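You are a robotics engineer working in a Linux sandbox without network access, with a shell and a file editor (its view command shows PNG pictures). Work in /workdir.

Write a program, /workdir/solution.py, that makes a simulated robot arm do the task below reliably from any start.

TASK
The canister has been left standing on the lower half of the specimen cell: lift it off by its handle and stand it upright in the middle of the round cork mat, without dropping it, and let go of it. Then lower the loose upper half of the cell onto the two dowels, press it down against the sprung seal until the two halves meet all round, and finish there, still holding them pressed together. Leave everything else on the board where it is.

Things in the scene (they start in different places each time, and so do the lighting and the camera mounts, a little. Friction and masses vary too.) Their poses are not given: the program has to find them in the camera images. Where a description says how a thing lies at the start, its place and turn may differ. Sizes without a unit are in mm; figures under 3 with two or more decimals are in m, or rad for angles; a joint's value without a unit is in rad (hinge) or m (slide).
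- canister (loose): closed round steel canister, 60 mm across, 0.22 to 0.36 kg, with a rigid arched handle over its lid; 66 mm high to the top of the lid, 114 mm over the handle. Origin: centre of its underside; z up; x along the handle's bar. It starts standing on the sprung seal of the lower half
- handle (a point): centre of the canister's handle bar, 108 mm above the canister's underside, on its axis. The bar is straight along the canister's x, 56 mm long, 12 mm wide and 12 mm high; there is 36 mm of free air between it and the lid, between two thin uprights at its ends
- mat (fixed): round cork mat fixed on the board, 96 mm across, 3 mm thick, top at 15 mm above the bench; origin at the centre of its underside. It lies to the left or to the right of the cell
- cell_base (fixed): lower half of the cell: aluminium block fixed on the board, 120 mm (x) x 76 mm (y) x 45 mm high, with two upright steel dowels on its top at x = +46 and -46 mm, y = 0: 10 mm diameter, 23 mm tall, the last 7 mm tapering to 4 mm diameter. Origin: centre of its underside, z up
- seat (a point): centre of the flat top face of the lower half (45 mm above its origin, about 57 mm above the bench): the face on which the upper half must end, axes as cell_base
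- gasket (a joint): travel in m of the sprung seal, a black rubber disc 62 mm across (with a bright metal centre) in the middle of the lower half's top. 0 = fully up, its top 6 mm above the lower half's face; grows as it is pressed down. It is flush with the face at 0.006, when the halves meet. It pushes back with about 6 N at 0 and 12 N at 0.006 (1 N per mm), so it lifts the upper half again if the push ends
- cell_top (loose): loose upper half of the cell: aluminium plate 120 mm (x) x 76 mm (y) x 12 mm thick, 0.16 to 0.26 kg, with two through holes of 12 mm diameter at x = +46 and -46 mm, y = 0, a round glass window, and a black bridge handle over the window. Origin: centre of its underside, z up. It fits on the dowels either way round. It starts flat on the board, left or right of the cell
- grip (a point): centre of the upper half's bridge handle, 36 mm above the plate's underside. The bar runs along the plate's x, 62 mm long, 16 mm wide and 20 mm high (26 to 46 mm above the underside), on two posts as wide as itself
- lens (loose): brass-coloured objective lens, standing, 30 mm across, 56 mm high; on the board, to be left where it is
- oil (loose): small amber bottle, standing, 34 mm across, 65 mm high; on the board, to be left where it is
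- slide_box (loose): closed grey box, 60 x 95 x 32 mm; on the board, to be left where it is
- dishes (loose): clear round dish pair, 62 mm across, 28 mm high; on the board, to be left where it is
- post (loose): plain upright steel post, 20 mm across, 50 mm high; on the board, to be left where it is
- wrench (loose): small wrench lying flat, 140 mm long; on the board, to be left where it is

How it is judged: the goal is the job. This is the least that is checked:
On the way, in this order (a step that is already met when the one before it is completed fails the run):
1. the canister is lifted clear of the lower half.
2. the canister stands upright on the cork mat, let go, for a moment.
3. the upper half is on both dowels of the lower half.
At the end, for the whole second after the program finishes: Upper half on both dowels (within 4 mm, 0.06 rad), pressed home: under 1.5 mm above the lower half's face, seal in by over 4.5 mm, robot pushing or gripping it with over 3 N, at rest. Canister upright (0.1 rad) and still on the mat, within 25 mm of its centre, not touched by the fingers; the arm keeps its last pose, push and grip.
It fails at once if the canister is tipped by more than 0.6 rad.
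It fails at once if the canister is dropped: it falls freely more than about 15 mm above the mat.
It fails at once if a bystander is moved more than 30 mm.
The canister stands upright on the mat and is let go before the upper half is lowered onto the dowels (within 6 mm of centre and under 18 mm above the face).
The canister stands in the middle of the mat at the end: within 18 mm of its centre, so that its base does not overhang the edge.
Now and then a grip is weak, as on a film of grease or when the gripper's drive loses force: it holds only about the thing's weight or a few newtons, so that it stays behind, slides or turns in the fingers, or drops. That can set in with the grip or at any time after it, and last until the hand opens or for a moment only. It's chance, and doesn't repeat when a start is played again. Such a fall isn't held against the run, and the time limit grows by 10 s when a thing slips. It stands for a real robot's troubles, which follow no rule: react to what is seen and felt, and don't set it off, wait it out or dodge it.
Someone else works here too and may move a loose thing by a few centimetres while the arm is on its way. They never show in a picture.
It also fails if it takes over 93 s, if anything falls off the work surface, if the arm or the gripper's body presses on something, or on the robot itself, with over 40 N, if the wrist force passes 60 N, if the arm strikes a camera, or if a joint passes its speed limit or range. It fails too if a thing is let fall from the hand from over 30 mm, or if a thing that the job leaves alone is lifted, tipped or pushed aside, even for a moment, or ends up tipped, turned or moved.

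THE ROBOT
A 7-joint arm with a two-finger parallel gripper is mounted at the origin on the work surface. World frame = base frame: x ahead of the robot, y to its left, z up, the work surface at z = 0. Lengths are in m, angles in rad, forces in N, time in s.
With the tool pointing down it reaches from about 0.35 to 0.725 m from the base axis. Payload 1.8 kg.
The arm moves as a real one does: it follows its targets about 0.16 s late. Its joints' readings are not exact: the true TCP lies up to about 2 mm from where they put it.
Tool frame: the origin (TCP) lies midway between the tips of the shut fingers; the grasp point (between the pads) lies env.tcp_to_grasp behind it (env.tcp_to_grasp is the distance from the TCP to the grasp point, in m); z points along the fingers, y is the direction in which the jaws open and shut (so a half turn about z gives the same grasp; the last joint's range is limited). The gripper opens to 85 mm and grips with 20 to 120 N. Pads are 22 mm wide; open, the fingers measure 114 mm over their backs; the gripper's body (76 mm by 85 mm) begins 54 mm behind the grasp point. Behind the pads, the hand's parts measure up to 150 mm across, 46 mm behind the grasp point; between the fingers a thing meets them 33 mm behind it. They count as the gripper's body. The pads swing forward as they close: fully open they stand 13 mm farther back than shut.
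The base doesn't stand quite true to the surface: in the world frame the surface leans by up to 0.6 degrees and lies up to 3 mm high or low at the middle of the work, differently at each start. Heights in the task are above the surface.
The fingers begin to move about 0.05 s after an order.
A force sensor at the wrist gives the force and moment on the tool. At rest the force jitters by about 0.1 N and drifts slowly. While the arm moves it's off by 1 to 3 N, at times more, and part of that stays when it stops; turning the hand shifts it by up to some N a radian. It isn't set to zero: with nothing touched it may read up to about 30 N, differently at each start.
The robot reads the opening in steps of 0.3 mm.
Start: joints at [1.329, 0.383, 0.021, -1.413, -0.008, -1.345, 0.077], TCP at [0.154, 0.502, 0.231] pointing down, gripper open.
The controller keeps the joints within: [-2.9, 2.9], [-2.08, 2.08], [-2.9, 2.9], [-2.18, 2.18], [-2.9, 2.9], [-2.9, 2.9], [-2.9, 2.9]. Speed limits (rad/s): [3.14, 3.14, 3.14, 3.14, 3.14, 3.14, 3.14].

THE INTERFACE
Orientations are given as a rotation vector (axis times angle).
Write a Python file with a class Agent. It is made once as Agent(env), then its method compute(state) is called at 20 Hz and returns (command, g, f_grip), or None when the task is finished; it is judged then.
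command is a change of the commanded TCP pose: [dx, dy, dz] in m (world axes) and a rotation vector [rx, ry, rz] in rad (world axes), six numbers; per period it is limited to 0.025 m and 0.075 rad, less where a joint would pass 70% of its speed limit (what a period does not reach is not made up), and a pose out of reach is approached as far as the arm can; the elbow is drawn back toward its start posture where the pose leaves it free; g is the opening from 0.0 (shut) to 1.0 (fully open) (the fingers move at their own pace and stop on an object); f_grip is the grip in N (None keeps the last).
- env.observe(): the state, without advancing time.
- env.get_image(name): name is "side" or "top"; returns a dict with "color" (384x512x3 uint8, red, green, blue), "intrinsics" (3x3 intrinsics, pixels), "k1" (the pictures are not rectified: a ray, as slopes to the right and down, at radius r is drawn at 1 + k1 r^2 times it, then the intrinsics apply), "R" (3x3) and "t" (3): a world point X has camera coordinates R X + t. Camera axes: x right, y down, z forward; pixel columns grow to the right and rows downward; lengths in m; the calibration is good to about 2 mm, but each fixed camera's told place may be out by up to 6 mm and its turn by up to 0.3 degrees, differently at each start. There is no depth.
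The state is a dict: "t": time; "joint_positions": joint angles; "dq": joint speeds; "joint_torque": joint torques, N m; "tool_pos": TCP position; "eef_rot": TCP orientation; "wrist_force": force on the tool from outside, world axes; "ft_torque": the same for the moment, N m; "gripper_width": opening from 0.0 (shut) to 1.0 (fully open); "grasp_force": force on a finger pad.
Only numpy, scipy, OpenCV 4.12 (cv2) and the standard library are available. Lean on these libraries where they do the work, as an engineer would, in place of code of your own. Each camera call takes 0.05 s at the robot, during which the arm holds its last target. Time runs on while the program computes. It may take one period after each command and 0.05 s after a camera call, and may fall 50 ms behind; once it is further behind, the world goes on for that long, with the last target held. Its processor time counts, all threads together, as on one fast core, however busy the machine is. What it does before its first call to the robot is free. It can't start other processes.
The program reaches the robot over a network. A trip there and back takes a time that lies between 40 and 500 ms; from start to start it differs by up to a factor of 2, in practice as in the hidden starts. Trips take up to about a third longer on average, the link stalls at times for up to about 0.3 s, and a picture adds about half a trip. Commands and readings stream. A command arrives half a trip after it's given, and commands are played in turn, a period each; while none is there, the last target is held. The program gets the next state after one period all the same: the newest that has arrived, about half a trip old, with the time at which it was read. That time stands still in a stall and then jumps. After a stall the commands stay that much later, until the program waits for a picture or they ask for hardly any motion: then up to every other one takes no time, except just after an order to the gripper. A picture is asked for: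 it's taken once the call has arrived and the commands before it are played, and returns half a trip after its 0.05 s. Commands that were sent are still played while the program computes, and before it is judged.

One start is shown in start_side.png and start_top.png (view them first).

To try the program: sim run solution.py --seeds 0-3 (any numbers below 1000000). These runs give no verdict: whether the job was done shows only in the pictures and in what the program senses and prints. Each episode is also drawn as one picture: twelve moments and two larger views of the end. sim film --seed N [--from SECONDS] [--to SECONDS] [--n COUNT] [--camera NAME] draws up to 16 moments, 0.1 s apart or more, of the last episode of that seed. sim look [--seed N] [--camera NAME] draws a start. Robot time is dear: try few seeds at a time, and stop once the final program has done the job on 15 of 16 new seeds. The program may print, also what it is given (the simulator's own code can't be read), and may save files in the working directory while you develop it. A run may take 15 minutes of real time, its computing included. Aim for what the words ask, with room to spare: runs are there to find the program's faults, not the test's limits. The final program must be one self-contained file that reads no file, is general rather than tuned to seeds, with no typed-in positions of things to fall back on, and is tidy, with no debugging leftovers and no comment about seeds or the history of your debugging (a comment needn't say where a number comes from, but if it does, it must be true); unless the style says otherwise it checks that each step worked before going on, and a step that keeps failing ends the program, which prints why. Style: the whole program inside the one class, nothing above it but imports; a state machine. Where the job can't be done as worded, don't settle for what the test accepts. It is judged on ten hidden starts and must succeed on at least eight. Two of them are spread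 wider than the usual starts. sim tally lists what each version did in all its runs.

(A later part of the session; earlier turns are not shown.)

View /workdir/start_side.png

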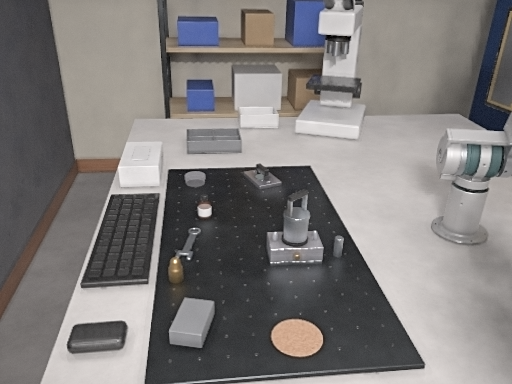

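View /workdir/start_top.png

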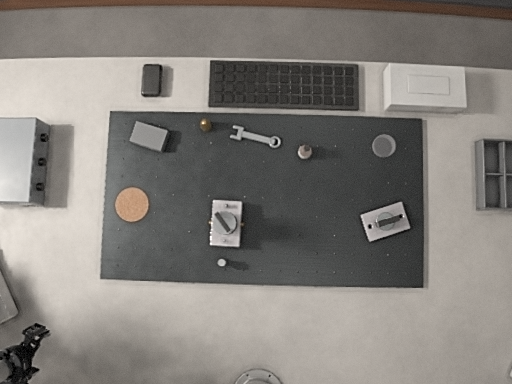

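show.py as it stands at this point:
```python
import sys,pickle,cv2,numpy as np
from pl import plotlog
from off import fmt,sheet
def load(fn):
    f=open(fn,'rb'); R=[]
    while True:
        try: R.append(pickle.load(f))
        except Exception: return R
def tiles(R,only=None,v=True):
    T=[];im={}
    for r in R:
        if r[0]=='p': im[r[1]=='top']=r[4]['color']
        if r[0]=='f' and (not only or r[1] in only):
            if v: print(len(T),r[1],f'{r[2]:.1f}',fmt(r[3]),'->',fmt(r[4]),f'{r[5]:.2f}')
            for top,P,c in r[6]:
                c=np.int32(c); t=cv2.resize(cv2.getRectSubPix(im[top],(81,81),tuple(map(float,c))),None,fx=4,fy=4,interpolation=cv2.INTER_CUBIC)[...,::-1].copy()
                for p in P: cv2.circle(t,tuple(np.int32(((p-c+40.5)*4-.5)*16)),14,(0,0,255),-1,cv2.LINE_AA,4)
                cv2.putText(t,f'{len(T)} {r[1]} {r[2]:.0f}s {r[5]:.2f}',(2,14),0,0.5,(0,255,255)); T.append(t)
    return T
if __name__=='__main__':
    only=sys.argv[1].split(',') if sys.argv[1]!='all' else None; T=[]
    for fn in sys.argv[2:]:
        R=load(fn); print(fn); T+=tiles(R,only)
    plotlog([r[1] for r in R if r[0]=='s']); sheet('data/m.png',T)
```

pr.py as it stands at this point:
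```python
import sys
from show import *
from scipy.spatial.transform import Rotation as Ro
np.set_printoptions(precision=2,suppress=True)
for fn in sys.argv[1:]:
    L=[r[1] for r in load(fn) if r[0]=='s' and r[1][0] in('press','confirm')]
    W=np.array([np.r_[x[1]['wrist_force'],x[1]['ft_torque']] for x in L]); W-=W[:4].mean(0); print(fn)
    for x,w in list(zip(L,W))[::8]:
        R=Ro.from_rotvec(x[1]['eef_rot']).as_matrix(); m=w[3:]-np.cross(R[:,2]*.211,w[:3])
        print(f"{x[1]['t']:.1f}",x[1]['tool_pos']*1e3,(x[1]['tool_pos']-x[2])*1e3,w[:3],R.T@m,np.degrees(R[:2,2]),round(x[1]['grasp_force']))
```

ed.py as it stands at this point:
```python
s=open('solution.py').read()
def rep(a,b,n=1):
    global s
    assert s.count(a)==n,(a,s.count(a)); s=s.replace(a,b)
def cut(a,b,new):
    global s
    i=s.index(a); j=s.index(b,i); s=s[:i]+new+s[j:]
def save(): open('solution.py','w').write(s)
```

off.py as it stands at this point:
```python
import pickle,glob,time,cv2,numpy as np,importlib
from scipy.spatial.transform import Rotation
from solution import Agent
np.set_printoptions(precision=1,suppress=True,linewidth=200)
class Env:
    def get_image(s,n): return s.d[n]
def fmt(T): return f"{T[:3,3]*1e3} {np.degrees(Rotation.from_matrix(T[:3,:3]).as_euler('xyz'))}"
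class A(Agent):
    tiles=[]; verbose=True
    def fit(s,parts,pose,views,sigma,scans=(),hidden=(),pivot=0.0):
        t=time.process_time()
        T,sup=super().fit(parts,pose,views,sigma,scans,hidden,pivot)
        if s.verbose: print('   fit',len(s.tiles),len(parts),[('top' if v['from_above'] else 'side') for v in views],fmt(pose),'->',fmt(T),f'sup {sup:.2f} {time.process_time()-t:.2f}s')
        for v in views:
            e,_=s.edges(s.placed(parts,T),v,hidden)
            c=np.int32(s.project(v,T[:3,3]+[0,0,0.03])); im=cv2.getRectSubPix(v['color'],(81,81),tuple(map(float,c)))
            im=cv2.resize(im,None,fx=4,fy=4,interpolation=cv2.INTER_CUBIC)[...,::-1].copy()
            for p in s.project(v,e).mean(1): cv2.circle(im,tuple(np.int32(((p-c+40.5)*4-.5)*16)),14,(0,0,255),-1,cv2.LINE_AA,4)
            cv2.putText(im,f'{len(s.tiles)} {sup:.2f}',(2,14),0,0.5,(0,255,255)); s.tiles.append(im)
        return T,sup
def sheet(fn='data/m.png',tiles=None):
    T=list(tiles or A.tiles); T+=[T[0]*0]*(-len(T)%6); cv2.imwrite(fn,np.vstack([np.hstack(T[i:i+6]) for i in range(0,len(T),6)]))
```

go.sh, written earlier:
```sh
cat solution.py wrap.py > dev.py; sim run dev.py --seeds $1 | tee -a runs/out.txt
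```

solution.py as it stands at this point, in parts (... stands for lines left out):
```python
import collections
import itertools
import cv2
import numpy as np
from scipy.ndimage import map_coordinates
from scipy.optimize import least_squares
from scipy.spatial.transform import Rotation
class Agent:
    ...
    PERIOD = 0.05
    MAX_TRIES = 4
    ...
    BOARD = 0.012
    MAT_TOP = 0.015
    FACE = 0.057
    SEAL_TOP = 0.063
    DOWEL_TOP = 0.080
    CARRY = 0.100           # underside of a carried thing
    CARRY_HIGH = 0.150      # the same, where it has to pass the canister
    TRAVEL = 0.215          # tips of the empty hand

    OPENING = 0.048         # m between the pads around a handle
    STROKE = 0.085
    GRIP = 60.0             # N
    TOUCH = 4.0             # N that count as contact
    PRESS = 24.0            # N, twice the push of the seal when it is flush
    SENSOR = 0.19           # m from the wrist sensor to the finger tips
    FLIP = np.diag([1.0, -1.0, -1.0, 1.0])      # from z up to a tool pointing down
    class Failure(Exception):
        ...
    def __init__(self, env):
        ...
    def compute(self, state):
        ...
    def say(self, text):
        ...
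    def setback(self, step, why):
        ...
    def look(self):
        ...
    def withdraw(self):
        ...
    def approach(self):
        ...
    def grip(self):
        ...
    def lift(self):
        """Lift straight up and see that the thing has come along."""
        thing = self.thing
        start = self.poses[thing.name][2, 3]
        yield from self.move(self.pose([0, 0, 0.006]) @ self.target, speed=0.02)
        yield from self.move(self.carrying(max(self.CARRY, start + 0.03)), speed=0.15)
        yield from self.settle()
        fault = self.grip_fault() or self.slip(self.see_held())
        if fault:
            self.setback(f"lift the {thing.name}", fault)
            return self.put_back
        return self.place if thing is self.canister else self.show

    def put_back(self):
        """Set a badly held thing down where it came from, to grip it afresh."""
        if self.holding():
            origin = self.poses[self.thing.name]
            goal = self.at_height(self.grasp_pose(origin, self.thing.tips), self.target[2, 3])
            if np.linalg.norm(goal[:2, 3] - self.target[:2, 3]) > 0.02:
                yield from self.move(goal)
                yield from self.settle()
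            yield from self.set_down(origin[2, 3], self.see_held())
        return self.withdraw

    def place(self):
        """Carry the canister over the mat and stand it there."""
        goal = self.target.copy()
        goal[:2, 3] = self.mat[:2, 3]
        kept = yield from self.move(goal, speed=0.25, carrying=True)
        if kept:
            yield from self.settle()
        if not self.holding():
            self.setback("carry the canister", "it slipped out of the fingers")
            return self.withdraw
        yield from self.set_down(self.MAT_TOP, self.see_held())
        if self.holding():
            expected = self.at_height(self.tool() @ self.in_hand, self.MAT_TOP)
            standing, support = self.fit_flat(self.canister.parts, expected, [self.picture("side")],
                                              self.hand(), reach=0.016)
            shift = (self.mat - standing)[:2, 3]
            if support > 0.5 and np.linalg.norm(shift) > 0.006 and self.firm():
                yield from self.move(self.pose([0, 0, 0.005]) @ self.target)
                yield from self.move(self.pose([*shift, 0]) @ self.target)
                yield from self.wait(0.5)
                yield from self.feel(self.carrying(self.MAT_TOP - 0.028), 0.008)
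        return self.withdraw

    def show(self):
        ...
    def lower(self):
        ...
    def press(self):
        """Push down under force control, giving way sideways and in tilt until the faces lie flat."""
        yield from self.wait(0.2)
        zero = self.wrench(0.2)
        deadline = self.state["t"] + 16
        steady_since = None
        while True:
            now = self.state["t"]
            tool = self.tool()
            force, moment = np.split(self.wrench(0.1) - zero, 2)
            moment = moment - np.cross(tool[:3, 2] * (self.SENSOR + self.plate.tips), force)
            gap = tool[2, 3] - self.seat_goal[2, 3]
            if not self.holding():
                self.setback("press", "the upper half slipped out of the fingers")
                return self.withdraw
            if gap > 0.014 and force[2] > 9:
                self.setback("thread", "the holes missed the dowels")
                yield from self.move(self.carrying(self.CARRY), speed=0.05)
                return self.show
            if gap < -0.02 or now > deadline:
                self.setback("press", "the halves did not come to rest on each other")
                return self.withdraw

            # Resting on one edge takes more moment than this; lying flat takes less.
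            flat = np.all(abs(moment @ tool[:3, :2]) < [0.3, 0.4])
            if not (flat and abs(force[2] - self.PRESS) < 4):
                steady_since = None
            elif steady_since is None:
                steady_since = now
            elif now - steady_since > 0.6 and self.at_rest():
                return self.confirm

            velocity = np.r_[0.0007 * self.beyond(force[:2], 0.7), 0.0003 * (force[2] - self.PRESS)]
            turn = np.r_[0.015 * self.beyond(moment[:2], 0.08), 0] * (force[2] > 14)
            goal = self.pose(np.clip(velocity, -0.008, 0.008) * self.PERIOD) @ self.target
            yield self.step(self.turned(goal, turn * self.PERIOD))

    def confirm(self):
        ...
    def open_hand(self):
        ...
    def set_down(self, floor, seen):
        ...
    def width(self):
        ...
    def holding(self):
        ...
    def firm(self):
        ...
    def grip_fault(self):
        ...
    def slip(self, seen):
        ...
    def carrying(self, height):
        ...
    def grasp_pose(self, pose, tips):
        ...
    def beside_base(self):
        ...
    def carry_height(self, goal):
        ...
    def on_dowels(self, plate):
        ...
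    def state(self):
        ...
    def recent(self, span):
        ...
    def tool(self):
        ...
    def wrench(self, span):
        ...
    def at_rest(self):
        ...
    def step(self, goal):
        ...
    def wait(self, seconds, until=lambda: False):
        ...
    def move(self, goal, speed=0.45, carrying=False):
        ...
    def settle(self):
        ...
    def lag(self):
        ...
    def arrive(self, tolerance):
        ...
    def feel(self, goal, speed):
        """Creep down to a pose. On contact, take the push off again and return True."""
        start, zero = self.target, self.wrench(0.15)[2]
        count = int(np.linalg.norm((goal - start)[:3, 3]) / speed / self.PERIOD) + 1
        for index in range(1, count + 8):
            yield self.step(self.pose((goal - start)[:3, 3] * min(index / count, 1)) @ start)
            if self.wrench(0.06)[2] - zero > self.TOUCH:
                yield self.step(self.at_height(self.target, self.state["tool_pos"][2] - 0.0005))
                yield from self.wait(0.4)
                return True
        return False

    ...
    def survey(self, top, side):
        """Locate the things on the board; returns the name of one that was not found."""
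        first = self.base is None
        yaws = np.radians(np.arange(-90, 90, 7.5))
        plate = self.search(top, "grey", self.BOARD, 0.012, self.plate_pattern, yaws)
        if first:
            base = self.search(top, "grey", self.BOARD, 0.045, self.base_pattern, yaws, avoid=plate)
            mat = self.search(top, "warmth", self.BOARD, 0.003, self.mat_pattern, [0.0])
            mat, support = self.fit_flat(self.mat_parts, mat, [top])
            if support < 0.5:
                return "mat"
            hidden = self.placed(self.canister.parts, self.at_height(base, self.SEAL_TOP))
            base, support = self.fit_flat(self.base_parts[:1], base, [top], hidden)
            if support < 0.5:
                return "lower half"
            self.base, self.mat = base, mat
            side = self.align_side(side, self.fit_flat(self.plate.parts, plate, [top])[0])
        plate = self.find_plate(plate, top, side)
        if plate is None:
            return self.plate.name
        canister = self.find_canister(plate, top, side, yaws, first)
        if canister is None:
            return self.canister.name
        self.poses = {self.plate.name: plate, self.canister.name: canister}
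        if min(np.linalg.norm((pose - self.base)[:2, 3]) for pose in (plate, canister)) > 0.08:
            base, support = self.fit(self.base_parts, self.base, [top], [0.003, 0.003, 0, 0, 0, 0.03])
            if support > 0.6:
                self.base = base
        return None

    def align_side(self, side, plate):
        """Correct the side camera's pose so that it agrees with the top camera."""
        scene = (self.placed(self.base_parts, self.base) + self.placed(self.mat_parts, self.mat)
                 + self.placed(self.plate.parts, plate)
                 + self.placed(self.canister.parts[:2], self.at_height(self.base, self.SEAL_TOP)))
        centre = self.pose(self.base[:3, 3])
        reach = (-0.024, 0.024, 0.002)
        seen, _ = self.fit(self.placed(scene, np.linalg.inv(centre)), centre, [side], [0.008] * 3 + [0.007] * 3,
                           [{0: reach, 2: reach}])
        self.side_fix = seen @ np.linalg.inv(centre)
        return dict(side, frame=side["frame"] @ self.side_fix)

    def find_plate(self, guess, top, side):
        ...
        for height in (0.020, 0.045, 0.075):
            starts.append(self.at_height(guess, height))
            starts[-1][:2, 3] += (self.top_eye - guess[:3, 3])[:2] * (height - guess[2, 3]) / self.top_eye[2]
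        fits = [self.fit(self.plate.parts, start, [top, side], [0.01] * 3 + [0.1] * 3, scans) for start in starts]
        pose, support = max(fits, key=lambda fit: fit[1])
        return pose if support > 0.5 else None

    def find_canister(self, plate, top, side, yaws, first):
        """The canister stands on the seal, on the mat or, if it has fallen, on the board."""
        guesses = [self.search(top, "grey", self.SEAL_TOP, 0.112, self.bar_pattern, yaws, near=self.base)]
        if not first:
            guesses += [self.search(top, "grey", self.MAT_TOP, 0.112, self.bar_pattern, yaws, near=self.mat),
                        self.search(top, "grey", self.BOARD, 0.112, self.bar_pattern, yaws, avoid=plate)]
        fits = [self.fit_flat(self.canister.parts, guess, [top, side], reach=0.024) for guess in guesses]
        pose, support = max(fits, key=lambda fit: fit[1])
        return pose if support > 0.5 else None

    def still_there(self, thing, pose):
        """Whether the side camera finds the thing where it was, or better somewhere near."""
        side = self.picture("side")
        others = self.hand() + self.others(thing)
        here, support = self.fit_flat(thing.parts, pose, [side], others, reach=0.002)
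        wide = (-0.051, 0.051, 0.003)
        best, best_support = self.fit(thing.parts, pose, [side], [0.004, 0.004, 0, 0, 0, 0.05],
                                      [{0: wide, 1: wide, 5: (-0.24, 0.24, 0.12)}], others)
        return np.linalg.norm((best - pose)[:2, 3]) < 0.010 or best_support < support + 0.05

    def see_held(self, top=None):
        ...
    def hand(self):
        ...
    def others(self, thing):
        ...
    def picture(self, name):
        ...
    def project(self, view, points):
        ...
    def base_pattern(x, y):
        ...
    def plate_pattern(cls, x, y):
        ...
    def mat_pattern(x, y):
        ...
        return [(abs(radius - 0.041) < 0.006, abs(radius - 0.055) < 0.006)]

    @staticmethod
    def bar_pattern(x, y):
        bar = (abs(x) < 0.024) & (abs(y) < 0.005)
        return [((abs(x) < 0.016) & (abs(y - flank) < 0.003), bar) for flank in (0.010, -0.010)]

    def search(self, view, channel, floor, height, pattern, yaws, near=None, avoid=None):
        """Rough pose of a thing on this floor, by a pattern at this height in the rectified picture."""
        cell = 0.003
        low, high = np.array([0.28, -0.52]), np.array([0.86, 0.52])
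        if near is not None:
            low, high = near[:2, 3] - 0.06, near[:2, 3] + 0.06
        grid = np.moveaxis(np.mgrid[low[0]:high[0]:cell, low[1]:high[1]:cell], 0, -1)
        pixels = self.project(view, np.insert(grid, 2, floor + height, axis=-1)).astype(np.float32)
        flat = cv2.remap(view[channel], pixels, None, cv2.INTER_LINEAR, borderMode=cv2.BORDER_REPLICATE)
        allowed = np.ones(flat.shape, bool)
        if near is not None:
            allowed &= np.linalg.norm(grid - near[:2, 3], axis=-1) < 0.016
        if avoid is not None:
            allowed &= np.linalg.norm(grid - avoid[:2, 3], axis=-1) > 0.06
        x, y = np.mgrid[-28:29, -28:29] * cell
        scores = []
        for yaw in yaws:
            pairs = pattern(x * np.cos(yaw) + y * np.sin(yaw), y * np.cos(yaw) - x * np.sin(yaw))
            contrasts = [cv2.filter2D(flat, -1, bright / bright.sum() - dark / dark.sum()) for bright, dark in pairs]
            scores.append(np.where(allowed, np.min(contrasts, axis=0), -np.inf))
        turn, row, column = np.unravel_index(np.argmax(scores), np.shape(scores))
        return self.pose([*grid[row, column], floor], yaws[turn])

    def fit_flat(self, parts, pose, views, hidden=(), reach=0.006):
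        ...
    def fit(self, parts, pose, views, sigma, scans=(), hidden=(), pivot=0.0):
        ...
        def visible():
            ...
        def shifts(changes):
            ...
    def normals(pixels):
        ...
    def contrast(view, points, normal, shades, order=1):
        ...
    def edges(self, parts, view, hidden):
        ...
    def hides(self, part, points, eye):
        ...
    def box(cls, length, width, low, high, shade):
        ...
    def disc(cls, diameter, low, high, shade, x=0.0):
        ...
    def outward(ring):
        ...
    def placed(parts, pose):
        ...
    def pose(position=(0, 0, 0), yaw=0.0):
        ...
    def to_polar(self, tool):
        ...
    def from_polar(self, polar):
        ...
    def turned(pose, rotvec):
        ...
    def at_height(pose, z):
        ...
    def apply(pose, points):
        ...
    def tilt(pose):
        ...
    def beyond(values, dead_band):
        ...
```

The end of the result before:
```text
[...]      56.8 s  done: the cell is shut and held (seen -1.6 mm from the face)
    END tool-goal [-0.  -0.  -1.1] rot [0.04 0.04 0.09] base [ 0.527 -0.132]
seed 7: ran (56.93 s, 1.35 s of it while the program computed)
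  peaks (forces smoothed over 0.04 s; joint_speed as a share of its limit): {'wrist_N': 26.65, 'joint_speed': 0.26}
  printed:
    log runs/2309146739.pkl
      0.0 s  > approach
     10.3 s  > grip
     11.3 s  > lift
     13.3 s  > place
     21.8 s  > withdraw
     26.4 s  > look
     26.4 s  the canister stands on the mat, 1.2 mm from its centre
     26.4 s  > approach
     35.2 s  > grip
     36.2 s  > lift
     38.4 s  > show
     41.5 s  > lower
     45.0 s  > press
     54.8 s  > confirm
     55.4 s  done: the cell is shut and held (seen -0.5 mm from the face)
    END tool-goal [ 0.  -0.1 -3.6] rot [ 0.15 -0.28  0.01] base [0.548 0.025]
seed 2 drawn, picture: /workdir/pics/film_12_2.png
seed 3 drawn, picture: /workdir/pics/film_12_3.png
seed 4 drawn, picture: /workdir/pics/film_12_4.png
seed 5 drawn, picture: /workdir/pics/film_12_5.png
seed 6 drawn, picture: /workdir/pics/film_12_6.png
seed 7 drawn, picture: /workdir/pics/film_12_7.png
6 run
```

```bash
cd /workdir; python3 show.py look runs/2266263422.pkl runs/2266270847.pkl; python3 - <<'E'
from show import *
for fn,t in (('2266308178',30.4),('2266305698',5.8)):
    R=load(f'runs/{fn}.pkl'); s=min((r[1][1] for r in R if r[0]=='s'),key=lambda s:abs(s['t']-t)); print(s['tool_pos']*1e3,[fmt(r[4]) for r in R if r[0]=='f' and r[1]=='look'][2])
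E
python3 pr.py runs/2266263422.pkl
```

View /workdir/data/pl.png

View /workdir/data/m.png

```text
runs/2266263422.pkl
0 look 0.0 [421. 368.  12.] [0. 0. 0.] -> [422.1 368.5  12. ] [ 0.  0. -0.] 1.00
1 look 0.0 [445. 125.  12.] [  0.   0. -15.] -> [444.8 125.8  12. ] [  0.    0.  -11.8] 0.93
2 look 0.0 [ 589. -262.   12.] [  0.    0.  -37.5] -> [ 590.2 -262.2   12. ] [  0.    0.  -34.3] 0.96
3 look 0.0 [444.8 125.8  12. ] [0. 0. 0.] -> [446.  124.9  10.9] [ 0.6 -0.5  0.3] 0.71
4 look 0.0 [ 589. -262.   12.] [  0.    0.  -37.5] -> [ 590.2 -262.2   12. ] [  0.    0.  -34.3] 0.96
5 look 0.0 [441.8 122.8  63. ] [  0.   0. -45.] -> [443.1 125.   63. ] [  0.    0.  -46.6] 0.57
7 look 27.3 [ 592. -262.   12.] [  0.    0.  -37.5] -> [ 590.2 -262.2   12. ] [  0.    0.  -34.3] 0.96
8 look 27.3 [435.8 134.8  63. ] [ 0.   0.  22.5] -> [416.4 131.7  63. ] [ 0.   0.  26.5] 0.24
10 look 27.3 [425.1 362.5  15. ] [  0.   0. -45.] -> [423.3 368.6  15. ] [  0.    0.  -48.6] 0.67
12 look 27.3 [445. 143.  12.] [0. 0. 0.] -> [439.9 137.6  12. ] [0.  0.  0.1] 0.19
14 look 27.3 [444.8 125.8  12. ] [  0.    0.  -11.8] -> [444.6 125.5  12. ] [  0.    0.  -11.6] 1.00
runs/2266270847.pkl
0 look 0.0 [ 463. -166.   12.] [0. 0. 0.] -> [ 462.3 -165.    12. ] [ 0.  0. -0.] 1.00
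1 look 0.0 [508. -58.  12.] [  0.    0.  -22.5] -> [507.4 -57.4  12. ] [  0.   0. -22.] 1.00
2 look 0.0 [568. 200.  12.] [ 0.   0.  67.5] -> [568.5 199.7  12. ] [ 0.   0.  64.9] 0.95
3 look 0.0 [507.4 -57.4  12. ] [0. 0. 0.] -> [512.2 -65.5   8.9] [-0.1 -0.3  0.5] 0.64
4 look 0.0 [568. 200.  12.] [ 0.   0.  67.5] -> [568.5 199.7  12. ] [ 0.   0.  64.9] 0.95
5 look 0.0 [510.4 -60.4  63. ] [  0.   0. -45.] -> [508.1 -58.   63. ] [  0.    0.  -46.9] 0.65
7 look 25.3 [568. 200.  12.] [ 0.   0.  67.5] -> [568.5 199.7  12. ] [ 0.   0.  64.8] 0.95
8 look 25.3 [516.4 -51.4  63. ] [  0.   0. -90.] -> [513.5 -51.   63. ] [  0.    0.  -80.8] 0.22
10 look 25.3 [ 459.3 -168.    15. ] [  0.   0. -45.] -> [ 458.8 -166.1   15. ] [  0.   0. -46.] 0.65
12 look 25.3 [481. -55.  12.] [  0.   0. -90.] -> [476.4 -35.5  12. ] [  0.    0.  -94.1] 0.33
14 look 25.3 [507.4 -57.4  12. ] [  0.   0. -22.] -> [507.3 -57.7  12. ] [  0.    0.  -21.9] 1.00
[ 518.8 -256.   202.5] [ 517.1 -255.5   12. ] [  0.    0.  -22.1]
[511.2 -23.  193.2] [ 510.5 -267.    12. ] [0.  0.  0.4]
runs/2266263422.pkl
47.8 [441.21 127.13 111.56] [0.01 0.04 0.1 ] [-0.08  0.1   0.04] [-0.02  0.02 -0.01] [0.01 0.01] 61
48.2 [440.69 126.93 111.17] [-0.52 -0.16  1.52] [-0.05 -0.08 -0.07] [ 0.02 -0.    0.  ] [-0.05 -0.02] 61
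48.6 [440.8  126.97 110.13] [-0.41 -0.12  3.36] [-0.22 -0.54 -0.16] [ 0.11  0.01 -0.01] [-0.05 -0.01] 61
49.0 [442.15 127.47 108.1 ] [0.95 0.38 4.22] [-0.17 -0.12 -0.17] [ 0.02  0.01 -0.02] [0.11 0.04] 61
49.4 [441.4  127.22 104.74] [0.19 0.12 3.74] [ 0.04 -0.27 -0.05] [ 0.04 -0.03 -0.02] [0.03 0.01] 61
49.9 [441.21 127.15 101.68] [0.01 0.06 3.58] [-0.33 -0.37  0.08] [ 0.08  0.04 -0.01] [0.   0.01] 61
50.2 [441.2  127.13  98.91] [0.   0.04 3.67] [-0.19 -0.27  0.05] [ 0.05  0.02 -0.  ] [0.   0.01] 61
50.6 [441.22 127.    95.92] [ 0.02 -0.09  3.58] [-0.27 -0.21  0.06] [ 0.03  0.05 -0.02] [ 0.01 -0.01] 61
51.0 [441.2  127.07  93.21] [ 0.   -0.02  3.77] [ 0.03 -0.48 -0.34] [ 0.07 -0.03 -0.01] [ 0. -0.] 61
51.4 [441.2  127.09  90.54] [-0.01  0.    3.99] [-0.04 -0.29 -0.21] [ 0.02  0.   -0.  ] [0. 0.] 61
51.8 [441.2  127.06  87.42] [ 0.   -0.03  3.76] [-0.28 -0.56 -0.2 ] [ 0.08  0.04 -0.01] [ 0. -0.] 61
52.2 [441.16 127.03  85.14] [-0.   -0.06  3.8 ] [-1.14 -0.52  7.51] [ 0.24  0.07 -0.04] [-0.01 -0.02] 62
52.6 [441.19 127.05  83.09] [ 0.22 -0.04  3.63] [-1.92 -0.45  9.3 ] [ 0.23  0.14 -0.03] [ 0.   -0.01] 63
53.0 [441.17 127.06  81.42] [ 0.58 -0.03  3.61] [-2.08 -0.47 11.06] [ 0.22  0.09 -0.03] [ 0.03 -0.01] 63
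53.4 [441.12 126.98  81.08] [ 1.19 -0.11  4.42] [-4.34 -0.75 18.63] [ 0.38  0.17 -0.02] [0.09 0.  ] 64
53.8 [441.13 126.95  80.98] [ 2.42 -0.14  4.59] [-5.75 -0.59 26.03] [ 0.37  0.13 -0.01] [0.18 0.01] 65
54.0 [441.15 126.95  80.95] [ 3.97 -0.13  4.02] [-6.4  -0.51 29.71] [ 0.35  0.15 -0.01] [0.22 0.02] 65
54.6 [441.15 126.96  80.93] [ 5.32 -0.13  3.06] [-4.42  0.08 30.37] [ 0.21 -0.07  0.  ] [0.45 0.07] 65
55.0 [441.21 126.95  80.97] [ 5.96 -0.14  2.62] [-0.26  0.53 24.24] [ 0.07 -0.41 -0.  ] [0.66 0.11] 65
55.4 [441.2  126.96  81.06] [ 5.93 -0.13  2.9 ] [ 0.93  0.51 21.08] [-0.03 -0.52  0.  ] [0.86 0.18] 64
55.9 [441.17 126.97  81.09] [ 5.77 -0.11  3.32] [ 1.32  0.52 20.61] [-0.08 -0.52 -0.  ] [0.88 0.22] 64
56.2 [441.14 126.97  81.15] [ 5.42 -0.12  3.83] [ 2.33  0.79 19.41] [-0.04 -0.49  0.  ] [0.86 0.21] 64
56.6 [441.12 126.97  81.08] [ 4.92 -0.14  4.4 ] [ 2.09  0.48 19.31] [ 0.06 -0.44 -0.01] [0.74 0.17] 64
57.0 [441.17 126.96  81.  ] [ 4.75 -0.15  4.69] [ 0.4   0.24 22.81] [ 0.12 -0.34 -0.01] [0.57 0.16] 64
57.4 [441.11 126.96  80.99] [ 4.7  -0.15  4.77] [-0.36  0.42 23.47] [ 0.12 -0.1  -0.01] [0.33 0.19] 64
```

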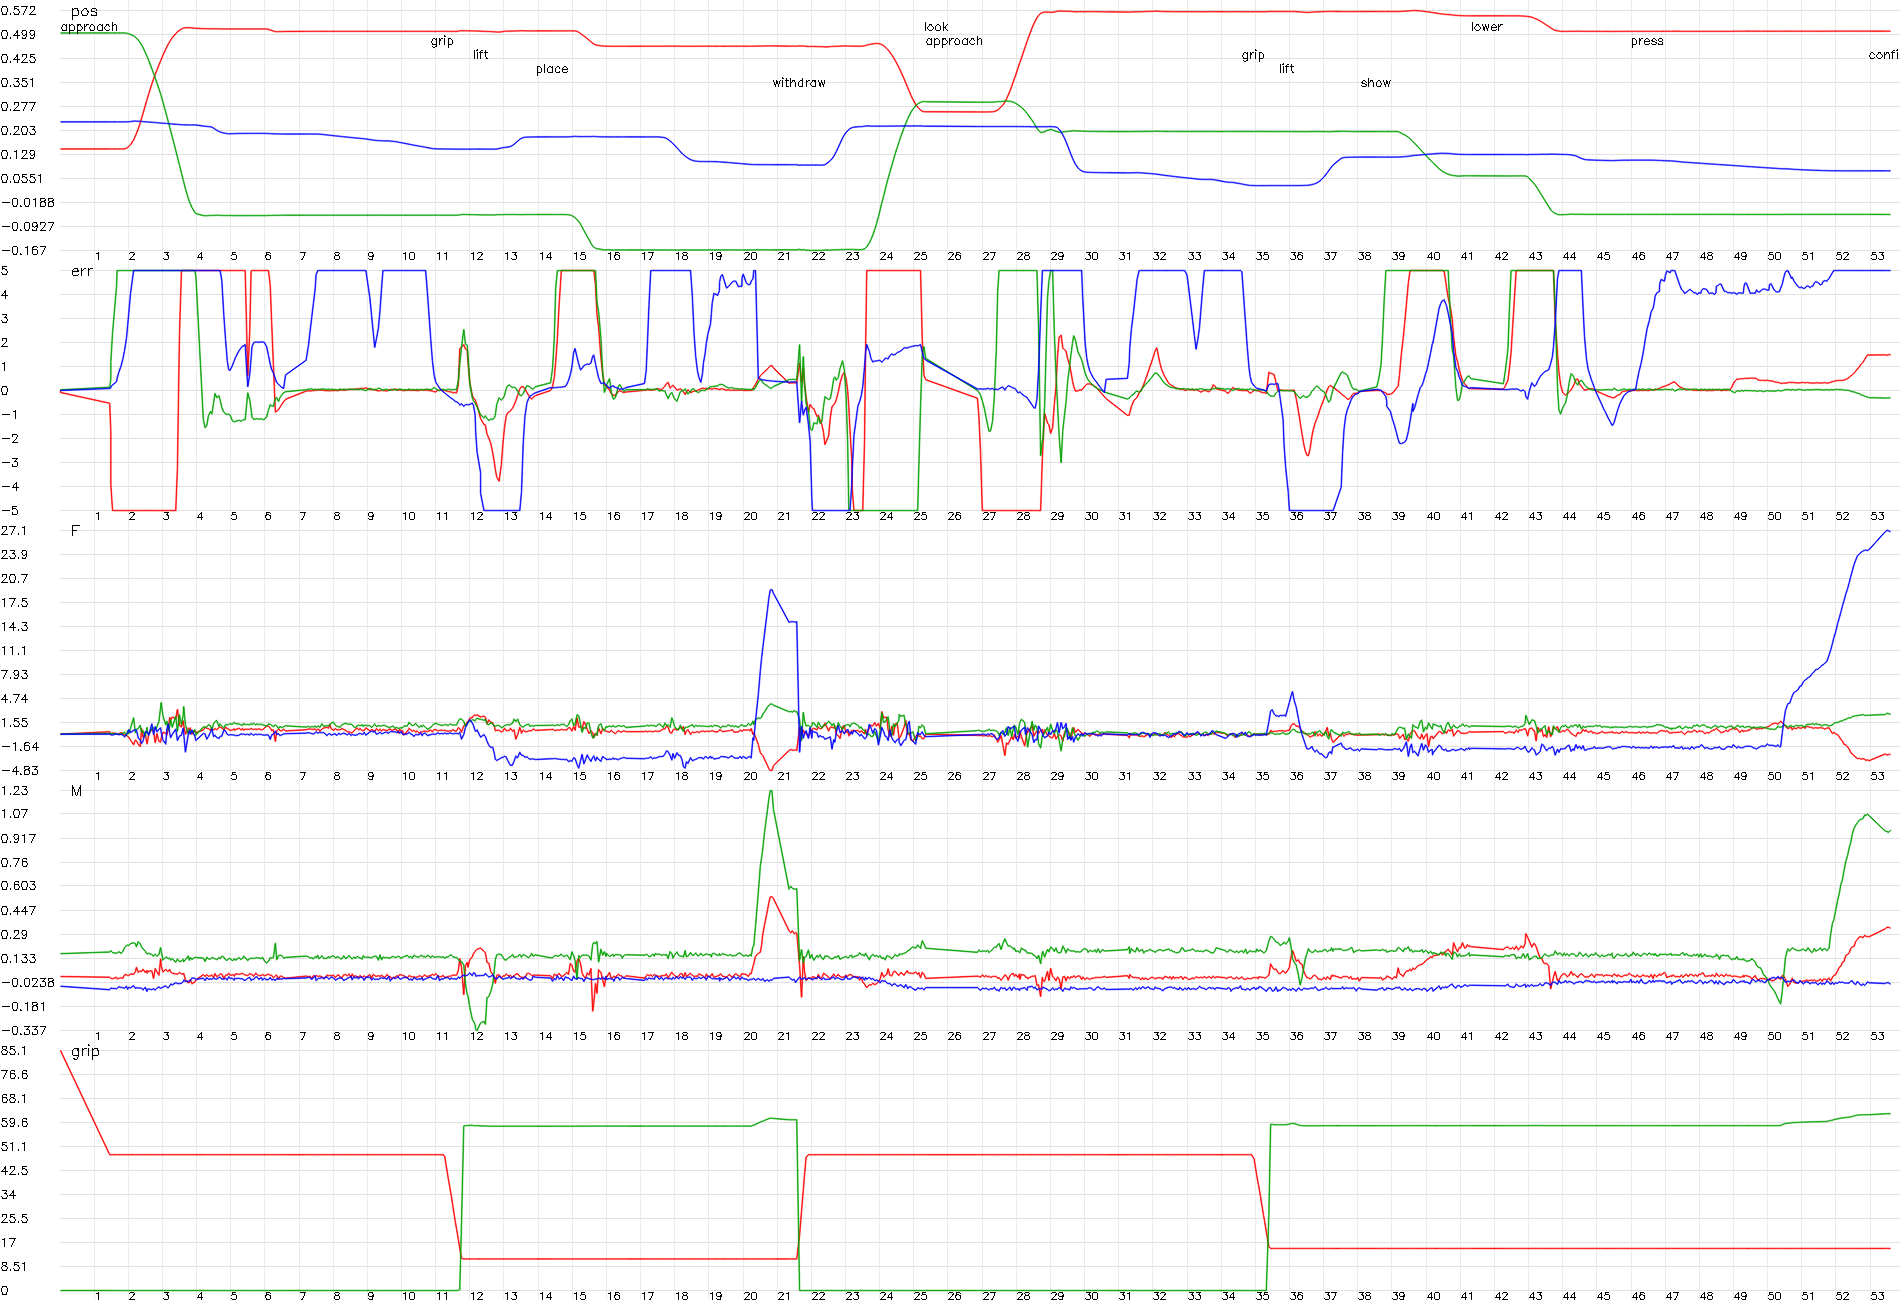

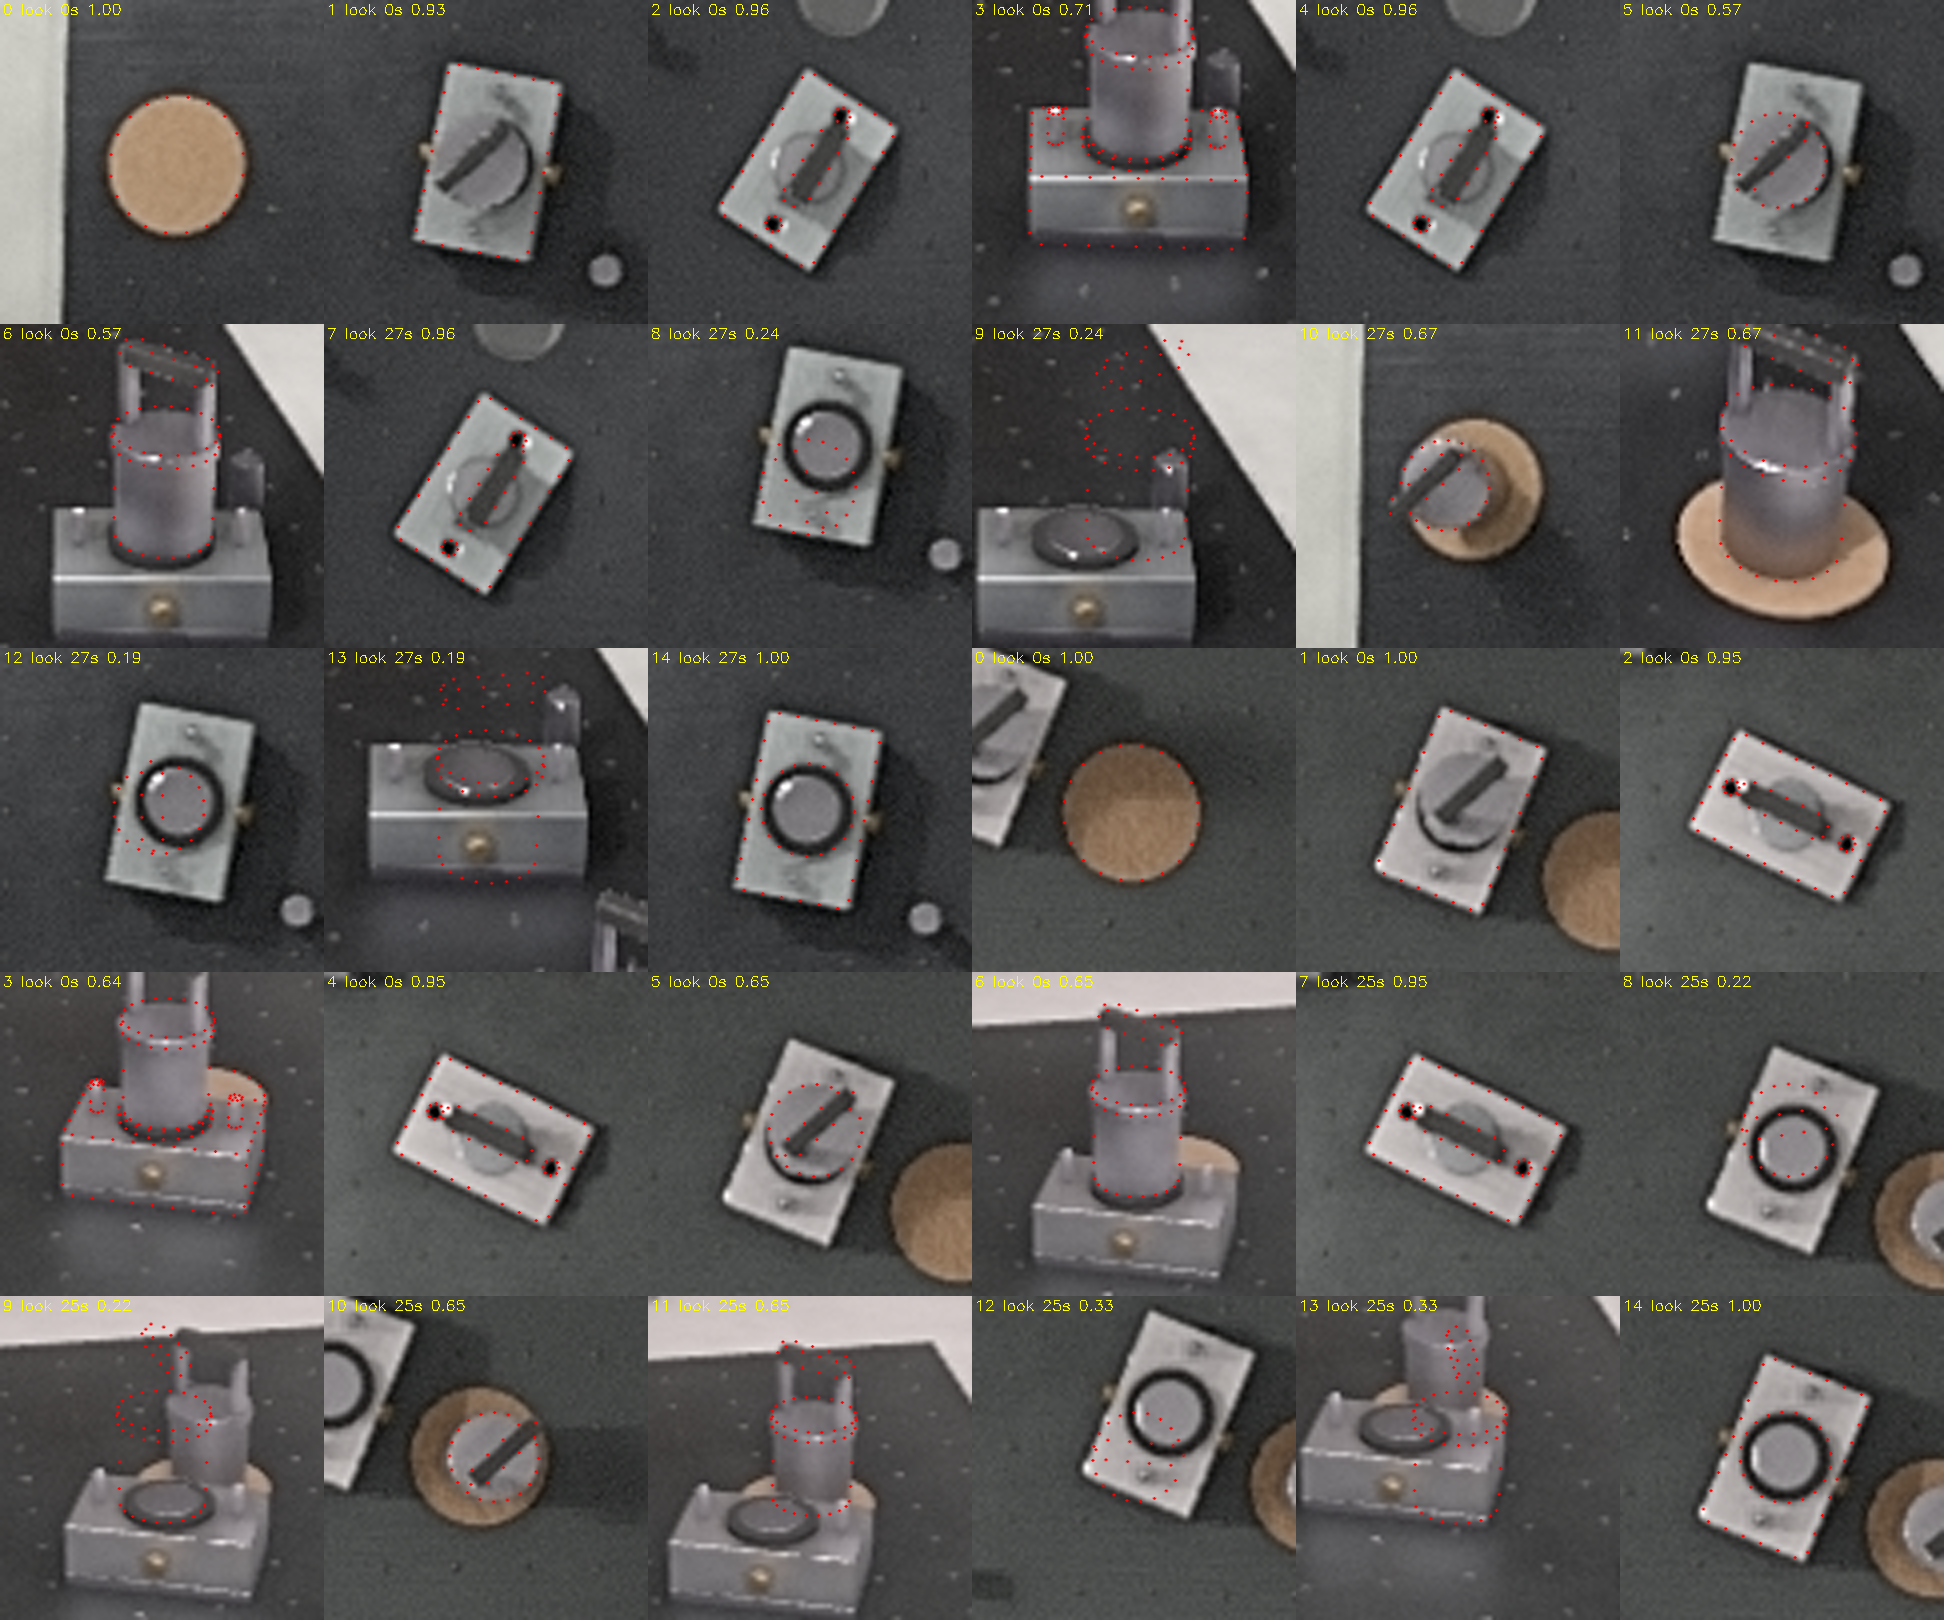

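```bash
cd /workdir; python3 - <<'E'
from show import *
import glob
S=[r[1][1] for f in glob.glob('runs/*.pkl') for r in load(f) if r[0]=='s']
S=[s for s in S if abs(s['joint_positions'][2])<.03 and abs(s['joint_positions'][4])<.03]
q=np.array([s['joint_positions'] for s in S]);p=np.array([s['tool_pos'] for s in S])
a=q[:,1];b=a-q[:,3];r=np.hypot(p[:,0],p[:,1]);o=np.ones(len(a))
A=np.r_[np.c_[np.sin(a),np.sin(b),0*o],np.c_[np.cos(a),np.cos(b),o]]
np.set_printoptions(precision=3)
x,res,*_=np.linalg.lstsq(A,np.r_[r,p[:,2]],rcond=None);print(x,np.sqrt(res/len(A)),len(a))
for z in(.03,.12,.18,.215,.25):print(z,np.sqrt((x[0]+x[1])**2-(z-x[2])**2))
print(q.min(0),q.max(0))
S=[r[1][1] for f in glob.glob('runs/*.pkl') for r in load(f) if r[0]=='s'];q=np.array([s['joint_positions'] for s in S]);print(q.min(0),q.max(0))
E
```

```text
[ 0.447  0.366 -0.101] [0.001] 2496
0.03 0.8017320911570709
0.12 0.7817818073028943
0.18 0.762313426172096
0.215 0.7485059493815048
0.25 0.7327690992371173
[-0.539  0.289 -0.03  -1.822 -0.03  -1.462 -1.133] [ 1.332  0.747  0.03  -0.932  0.021 -0.815  1.612]
[-0.61   0.052 -0.431 -1.916 -0.408 -1.599 -1.133] [ 1.332  0.892  0.383 -0.745  0.189 -0.815  1.625]
```

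```bash
cd /workdir; python3 - <<'E'
from ed import *
rep("TRAVEL = 0.215 ","TRAVEL = 0.210 ")
cut("        guesses = [self.search(top","    def still_there",'''        def fitted(floor, **where):
            guess = self.search(top, "grey", floor, 0.112, self.bar_pattern, yaws, **where)
            return self.fit_flat(self.canister.parts, guess, [top, side], reach=0.024)

        fits = [fitted(self.SEAL_TOP, near=self.base), fitted(self.MAT_TOP, near=self.mat)]
        avoid = [plate, self.base]
        while max(support for _, support in fits) < 0.55 and len(fits) < 5:
            fits.append(fitted(self.BOARD, avoid=avoid))
            avoid.append(fits[-1][0])
        pose, support = max(fits, key=lambda fit: fit[1])
        return pose if support > 0.42 else None

''')
rep("def find_canister(self, plate, top, side, yaws, first):","def find_canister(self, plate, top, side, yaws):")
rep("self.find_canister(plate, top, side, yaws, first)","self.find_canister(plate, top, side, yaws)")
rep("        first = self.base is None\n","")
rep("        if first:\n","        if self.base is None:\n")
rep("yaws, avoid=plate)","yaws, avoid=[plate])")
rep("near=None, avoid=None","near=None, avoid=()")
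rep('''        if avoid is not None:
            allowed &= np.linalg.norm(grid - avoid[:2, 3], axis=-1) > 0.06''','''        for taken in avoid:
            allowed &= np.linalg.norm(grid - taken[:2, 3], axis=-1) > 0.06''')
rep("self.hand(), reach=0.016)","self.hand() + self.others(self.canister), reach=0.016)")
rep("[0.008] * 3 + [0.007] * 3","[0.004] * 3 + [0.0015] * 3")
rep("flat and abs(force[2] - self.PRESS) < 4","flat and -4 < force[2] - self.PRESS < 8")
rep("0.0007 * self.beyond(force[:2], 0.7)","0.0006 * self.beyond(force[:2], 0.7 + 0.12 * abs(force[2]))")
rep('self.state["tool_pos"][2] - 0.0005','self.state["tool_pos"][2] + 0.001')
rep('''        if kept:
            yield from self.settle()''','''        if kept:
            yield from self.arrive(0.005)''')
save()
E
cat > replay.py <<'E'
# offline: first look + confirm picture of every logged run
import glob,sys
from show import *
from off import *
A.verbose=False
for fn in sorted(glob.glob('runs/*.pkl')):
    R=load(fn); P=[r for r in R if r[0]=='p']; e=Env(); a=A(e); a.history.append(P[0][3]); out=[]
    for i,r in enumerate(P):
        if r[2]=='look' and r[1]=='top' and i+1<len(P):
            e.d={'top':r[4],'side':P[i+1][4]}; m=a.survey(a.picture('top'),a.picture('side'))
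            out.append(m or np.round((a.poses['canister']-a.mat)[:2,3]*1e3))
        if r[2]=='confirm':
            e.d={'side':r[4]}; a.history.append(r[3])
            T,s=a.fit(a.plate.parts,a.at_height(a.base,a.FACE),[a.picture('side')],[0.003,0.001,0.01,0,0.03,0],[{2:(-0.004,0.026,0.001)}],a.hand()); out.append(np.round((T-a.at_height(a.base,a.FACE))[:3,3]*1e3,1)); out.append(round(s,2))
    print(fn,np.degrees(Rotation.from_matrix(a.side_fix[:3,:3]).as_rotvec()),*out)
E
python3 replay.py; sh go.sh 10,13,14,15
```

```text
runs/2136688613.pkl [0.6 0.  0.1] [ 206. -417.] [3. 3.] [ 0.4  0.  -2.4] 0.53
runs/2136696642.pkl [-0.  0. -0.] [-115.  426.] [-3.  9.] [0.8 0.3 0.2] 0.67
runs/2266263422.pkl [ 0.5 -0.   0.2] [  21. -243.] [ 1. -0.] [ 0.8  0.2 -1. ] 0.64
runs/2266270847.pkl [ 0.  -0.   0.6] [ 46. 107.] [-4. -1.] [-0.5 -0.  -2.2] 0.66
runs/2266305698.pkl [-0.1 -0.  -0. ] [ -22. -259.] [-1. -5.] [ 0.3  0.1 -1.1] 0.64
runs/2266308178.pkl [ 0.5 -0.   0.1] [  23. -297.] [5. 4.] [5. 3.] [ 0.3  0.2 -2.5] 0.7
runs/2309146739.pkl [ 0.2 -1.   0. ] [ 49. 302.] [ 1. -1.] [-1.1  0.3 -0. ] 0.69
runs/2309246349.pkl [ 0.  -0.  -0.3] [ -68. -484.] [-1. -1.] [-0.3  0.3 -1.9] 0.73
seed 10: ran (55.76 s, 1.54 s of it while the program computed)
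  peaks (forces smoothed over 0.04 s; joint_speed as a share of its limit): {'wrist_N': 28.58, 'joint_speed': 0.41}
  printed:
    log runs/2427492307.pkl
      0.0 s  > approach
     11.0 s  > grip
     12.2 s  > lift
     14.0 s  > place
     21.4 s  > withdraw
     25.9 s  > look
     25.9 s  the canister stands on the mat, 0.8 mm from its centre
     25.9 s  > approach
     35.6 s  > grip
     36.6 s  > lift
     38.8 s  > show
     43.0 s  > lower
     46.5 s  > press
     53.8 s  > confirm
     54.3 s  done: the cell is shut and held (seen -2.3 mm from the face)
    END tool-goal [ 0.  -0.2 -4.2] rot [-0.1  -0.43 -0.03] base [ 0.604 -0.113]
seed 13: ran (82.48 s, 1.43 s of it while the program computed)
  peaks (forces smoothed over 0.04 s; joint_speed as a share of its limit): {'wrist_N': 25.65, 'joint_speed': 0.34}; upsets: ['cell_top was moved 32 mm at 2.7 s']
  printed:
    log runs/2427637413.pkl
      0.0 s  > approach
     11.2 s  > grip
     12.3 s  > lift
     15.2 s  > place
     24.1 s  > withdraw
     29.0 s  > look
     29.0 s  the canister stands on the mat, 3.5 mm from its centre
     29.0 s  > approach
     38.3 s  > grip
     39.4 s  > lift
     41.8 s  lift the upper half: it slid 3 mm and turned 0.11 rad in the fingers
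     41.8 s  > put_back
     47.2 s  > withdraw
     50.8 s  > look
     50.9 s  the canister stands on the mat, 3.6 mm from its centre
     50.9 s  > approach
     59.3 s  > grip
     60.5 s  > lift
     62.8 s  > show
     67.2 s  > lower
     71.5 s  > press
     80.2 s  > confirm
     80.9 s  done: the cell is shut and held (seen -0.7 mm from the face)
    END tool-goal [ 2.3 -0.6 -7.3] rot [-0.08 -0.59  0.05] base [0.674 0.135]
seed 14: ran (71.33 s, 1.48 s of it while the program computed)
  peaks (forces smoothed over 0.04 s; joint_speed as a share of its limit): {'wrist_N': 25.47, 'joint_speed': 0.4}
  printed:
    log runs/2427641700.pkl
      0.0 s  > approach
     10.8 s  > grip
     11.9 s  > lift
     14.3 s  > place
     23.2 s  > withdraw
     28.3 s  > look
     28.4 s  the canister stands on the mat, 2.9 mm from its centre
     28.4 s  > approach
     37.2 s  > grip
     38.2 s  > lift
     40.5 s  lift the upper half: it slipped out of the fingers
     40.5 s  > withdraw
     43.8 s  > look
     43.8 s  the canister stands on the mat, 2.8 mm from its centre
     43.8 s  > approach
     52.2 s  > grip
     53.2 s  > lift
     55.4 s  > show
     58.8 s  > lower
     62.3 s  > press
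     69.2 s  > confirm
     69.8 s  done: the cell is shut and held (seen -1.4 mm from the face)
    END tool-goal [ 0.  -0.  -0.1] rot [-0.31 -0.56  0.16] base [0.68  0.079]
seed 15: ran (53.9 s, 1.12 s of it while the program computed)
  peaks (forces smoothed over 0.04 s; joint_speed as a share of its limit): {'wrist_N': 28.54, 'joint_speed': 0.3}
  printed:
    log runs/2427608811.pkl
      0.0 s  > approach
      9.8 s  > grip
     11.2 s  > lift
     13.1 s  > place
     22.1 s  > withdraw
     26.8 s  > look
     26.9 s  the canister stands on the mat, 2.0 mm from its centre
     26.9 s  > approach
     35.7 s  > grip
     37.0 s  > lift
     39.2 s  > show
     41.3 s  > lower
     44.6 s  > press
     51.9 s  > confirm
     52.4 s  done: the cell is shut and held (seen +1.3 mm from the face)
    END tool-goal [ 0.1 -0.5 -0.1] rot [-0.02 -0.43 -0.05] base [0.534 0.139]
seed 10 drawn, picture: /workdir/pics/film_16_10.png
seed 13 drawn, picture: /workdir/pics/film_16_13.png
seed 14 drawn, picture: /workdir/pics/film_16_14.png
seed 15 drawn, picture: /workdir/pics/film_16_15.png
4 run
```

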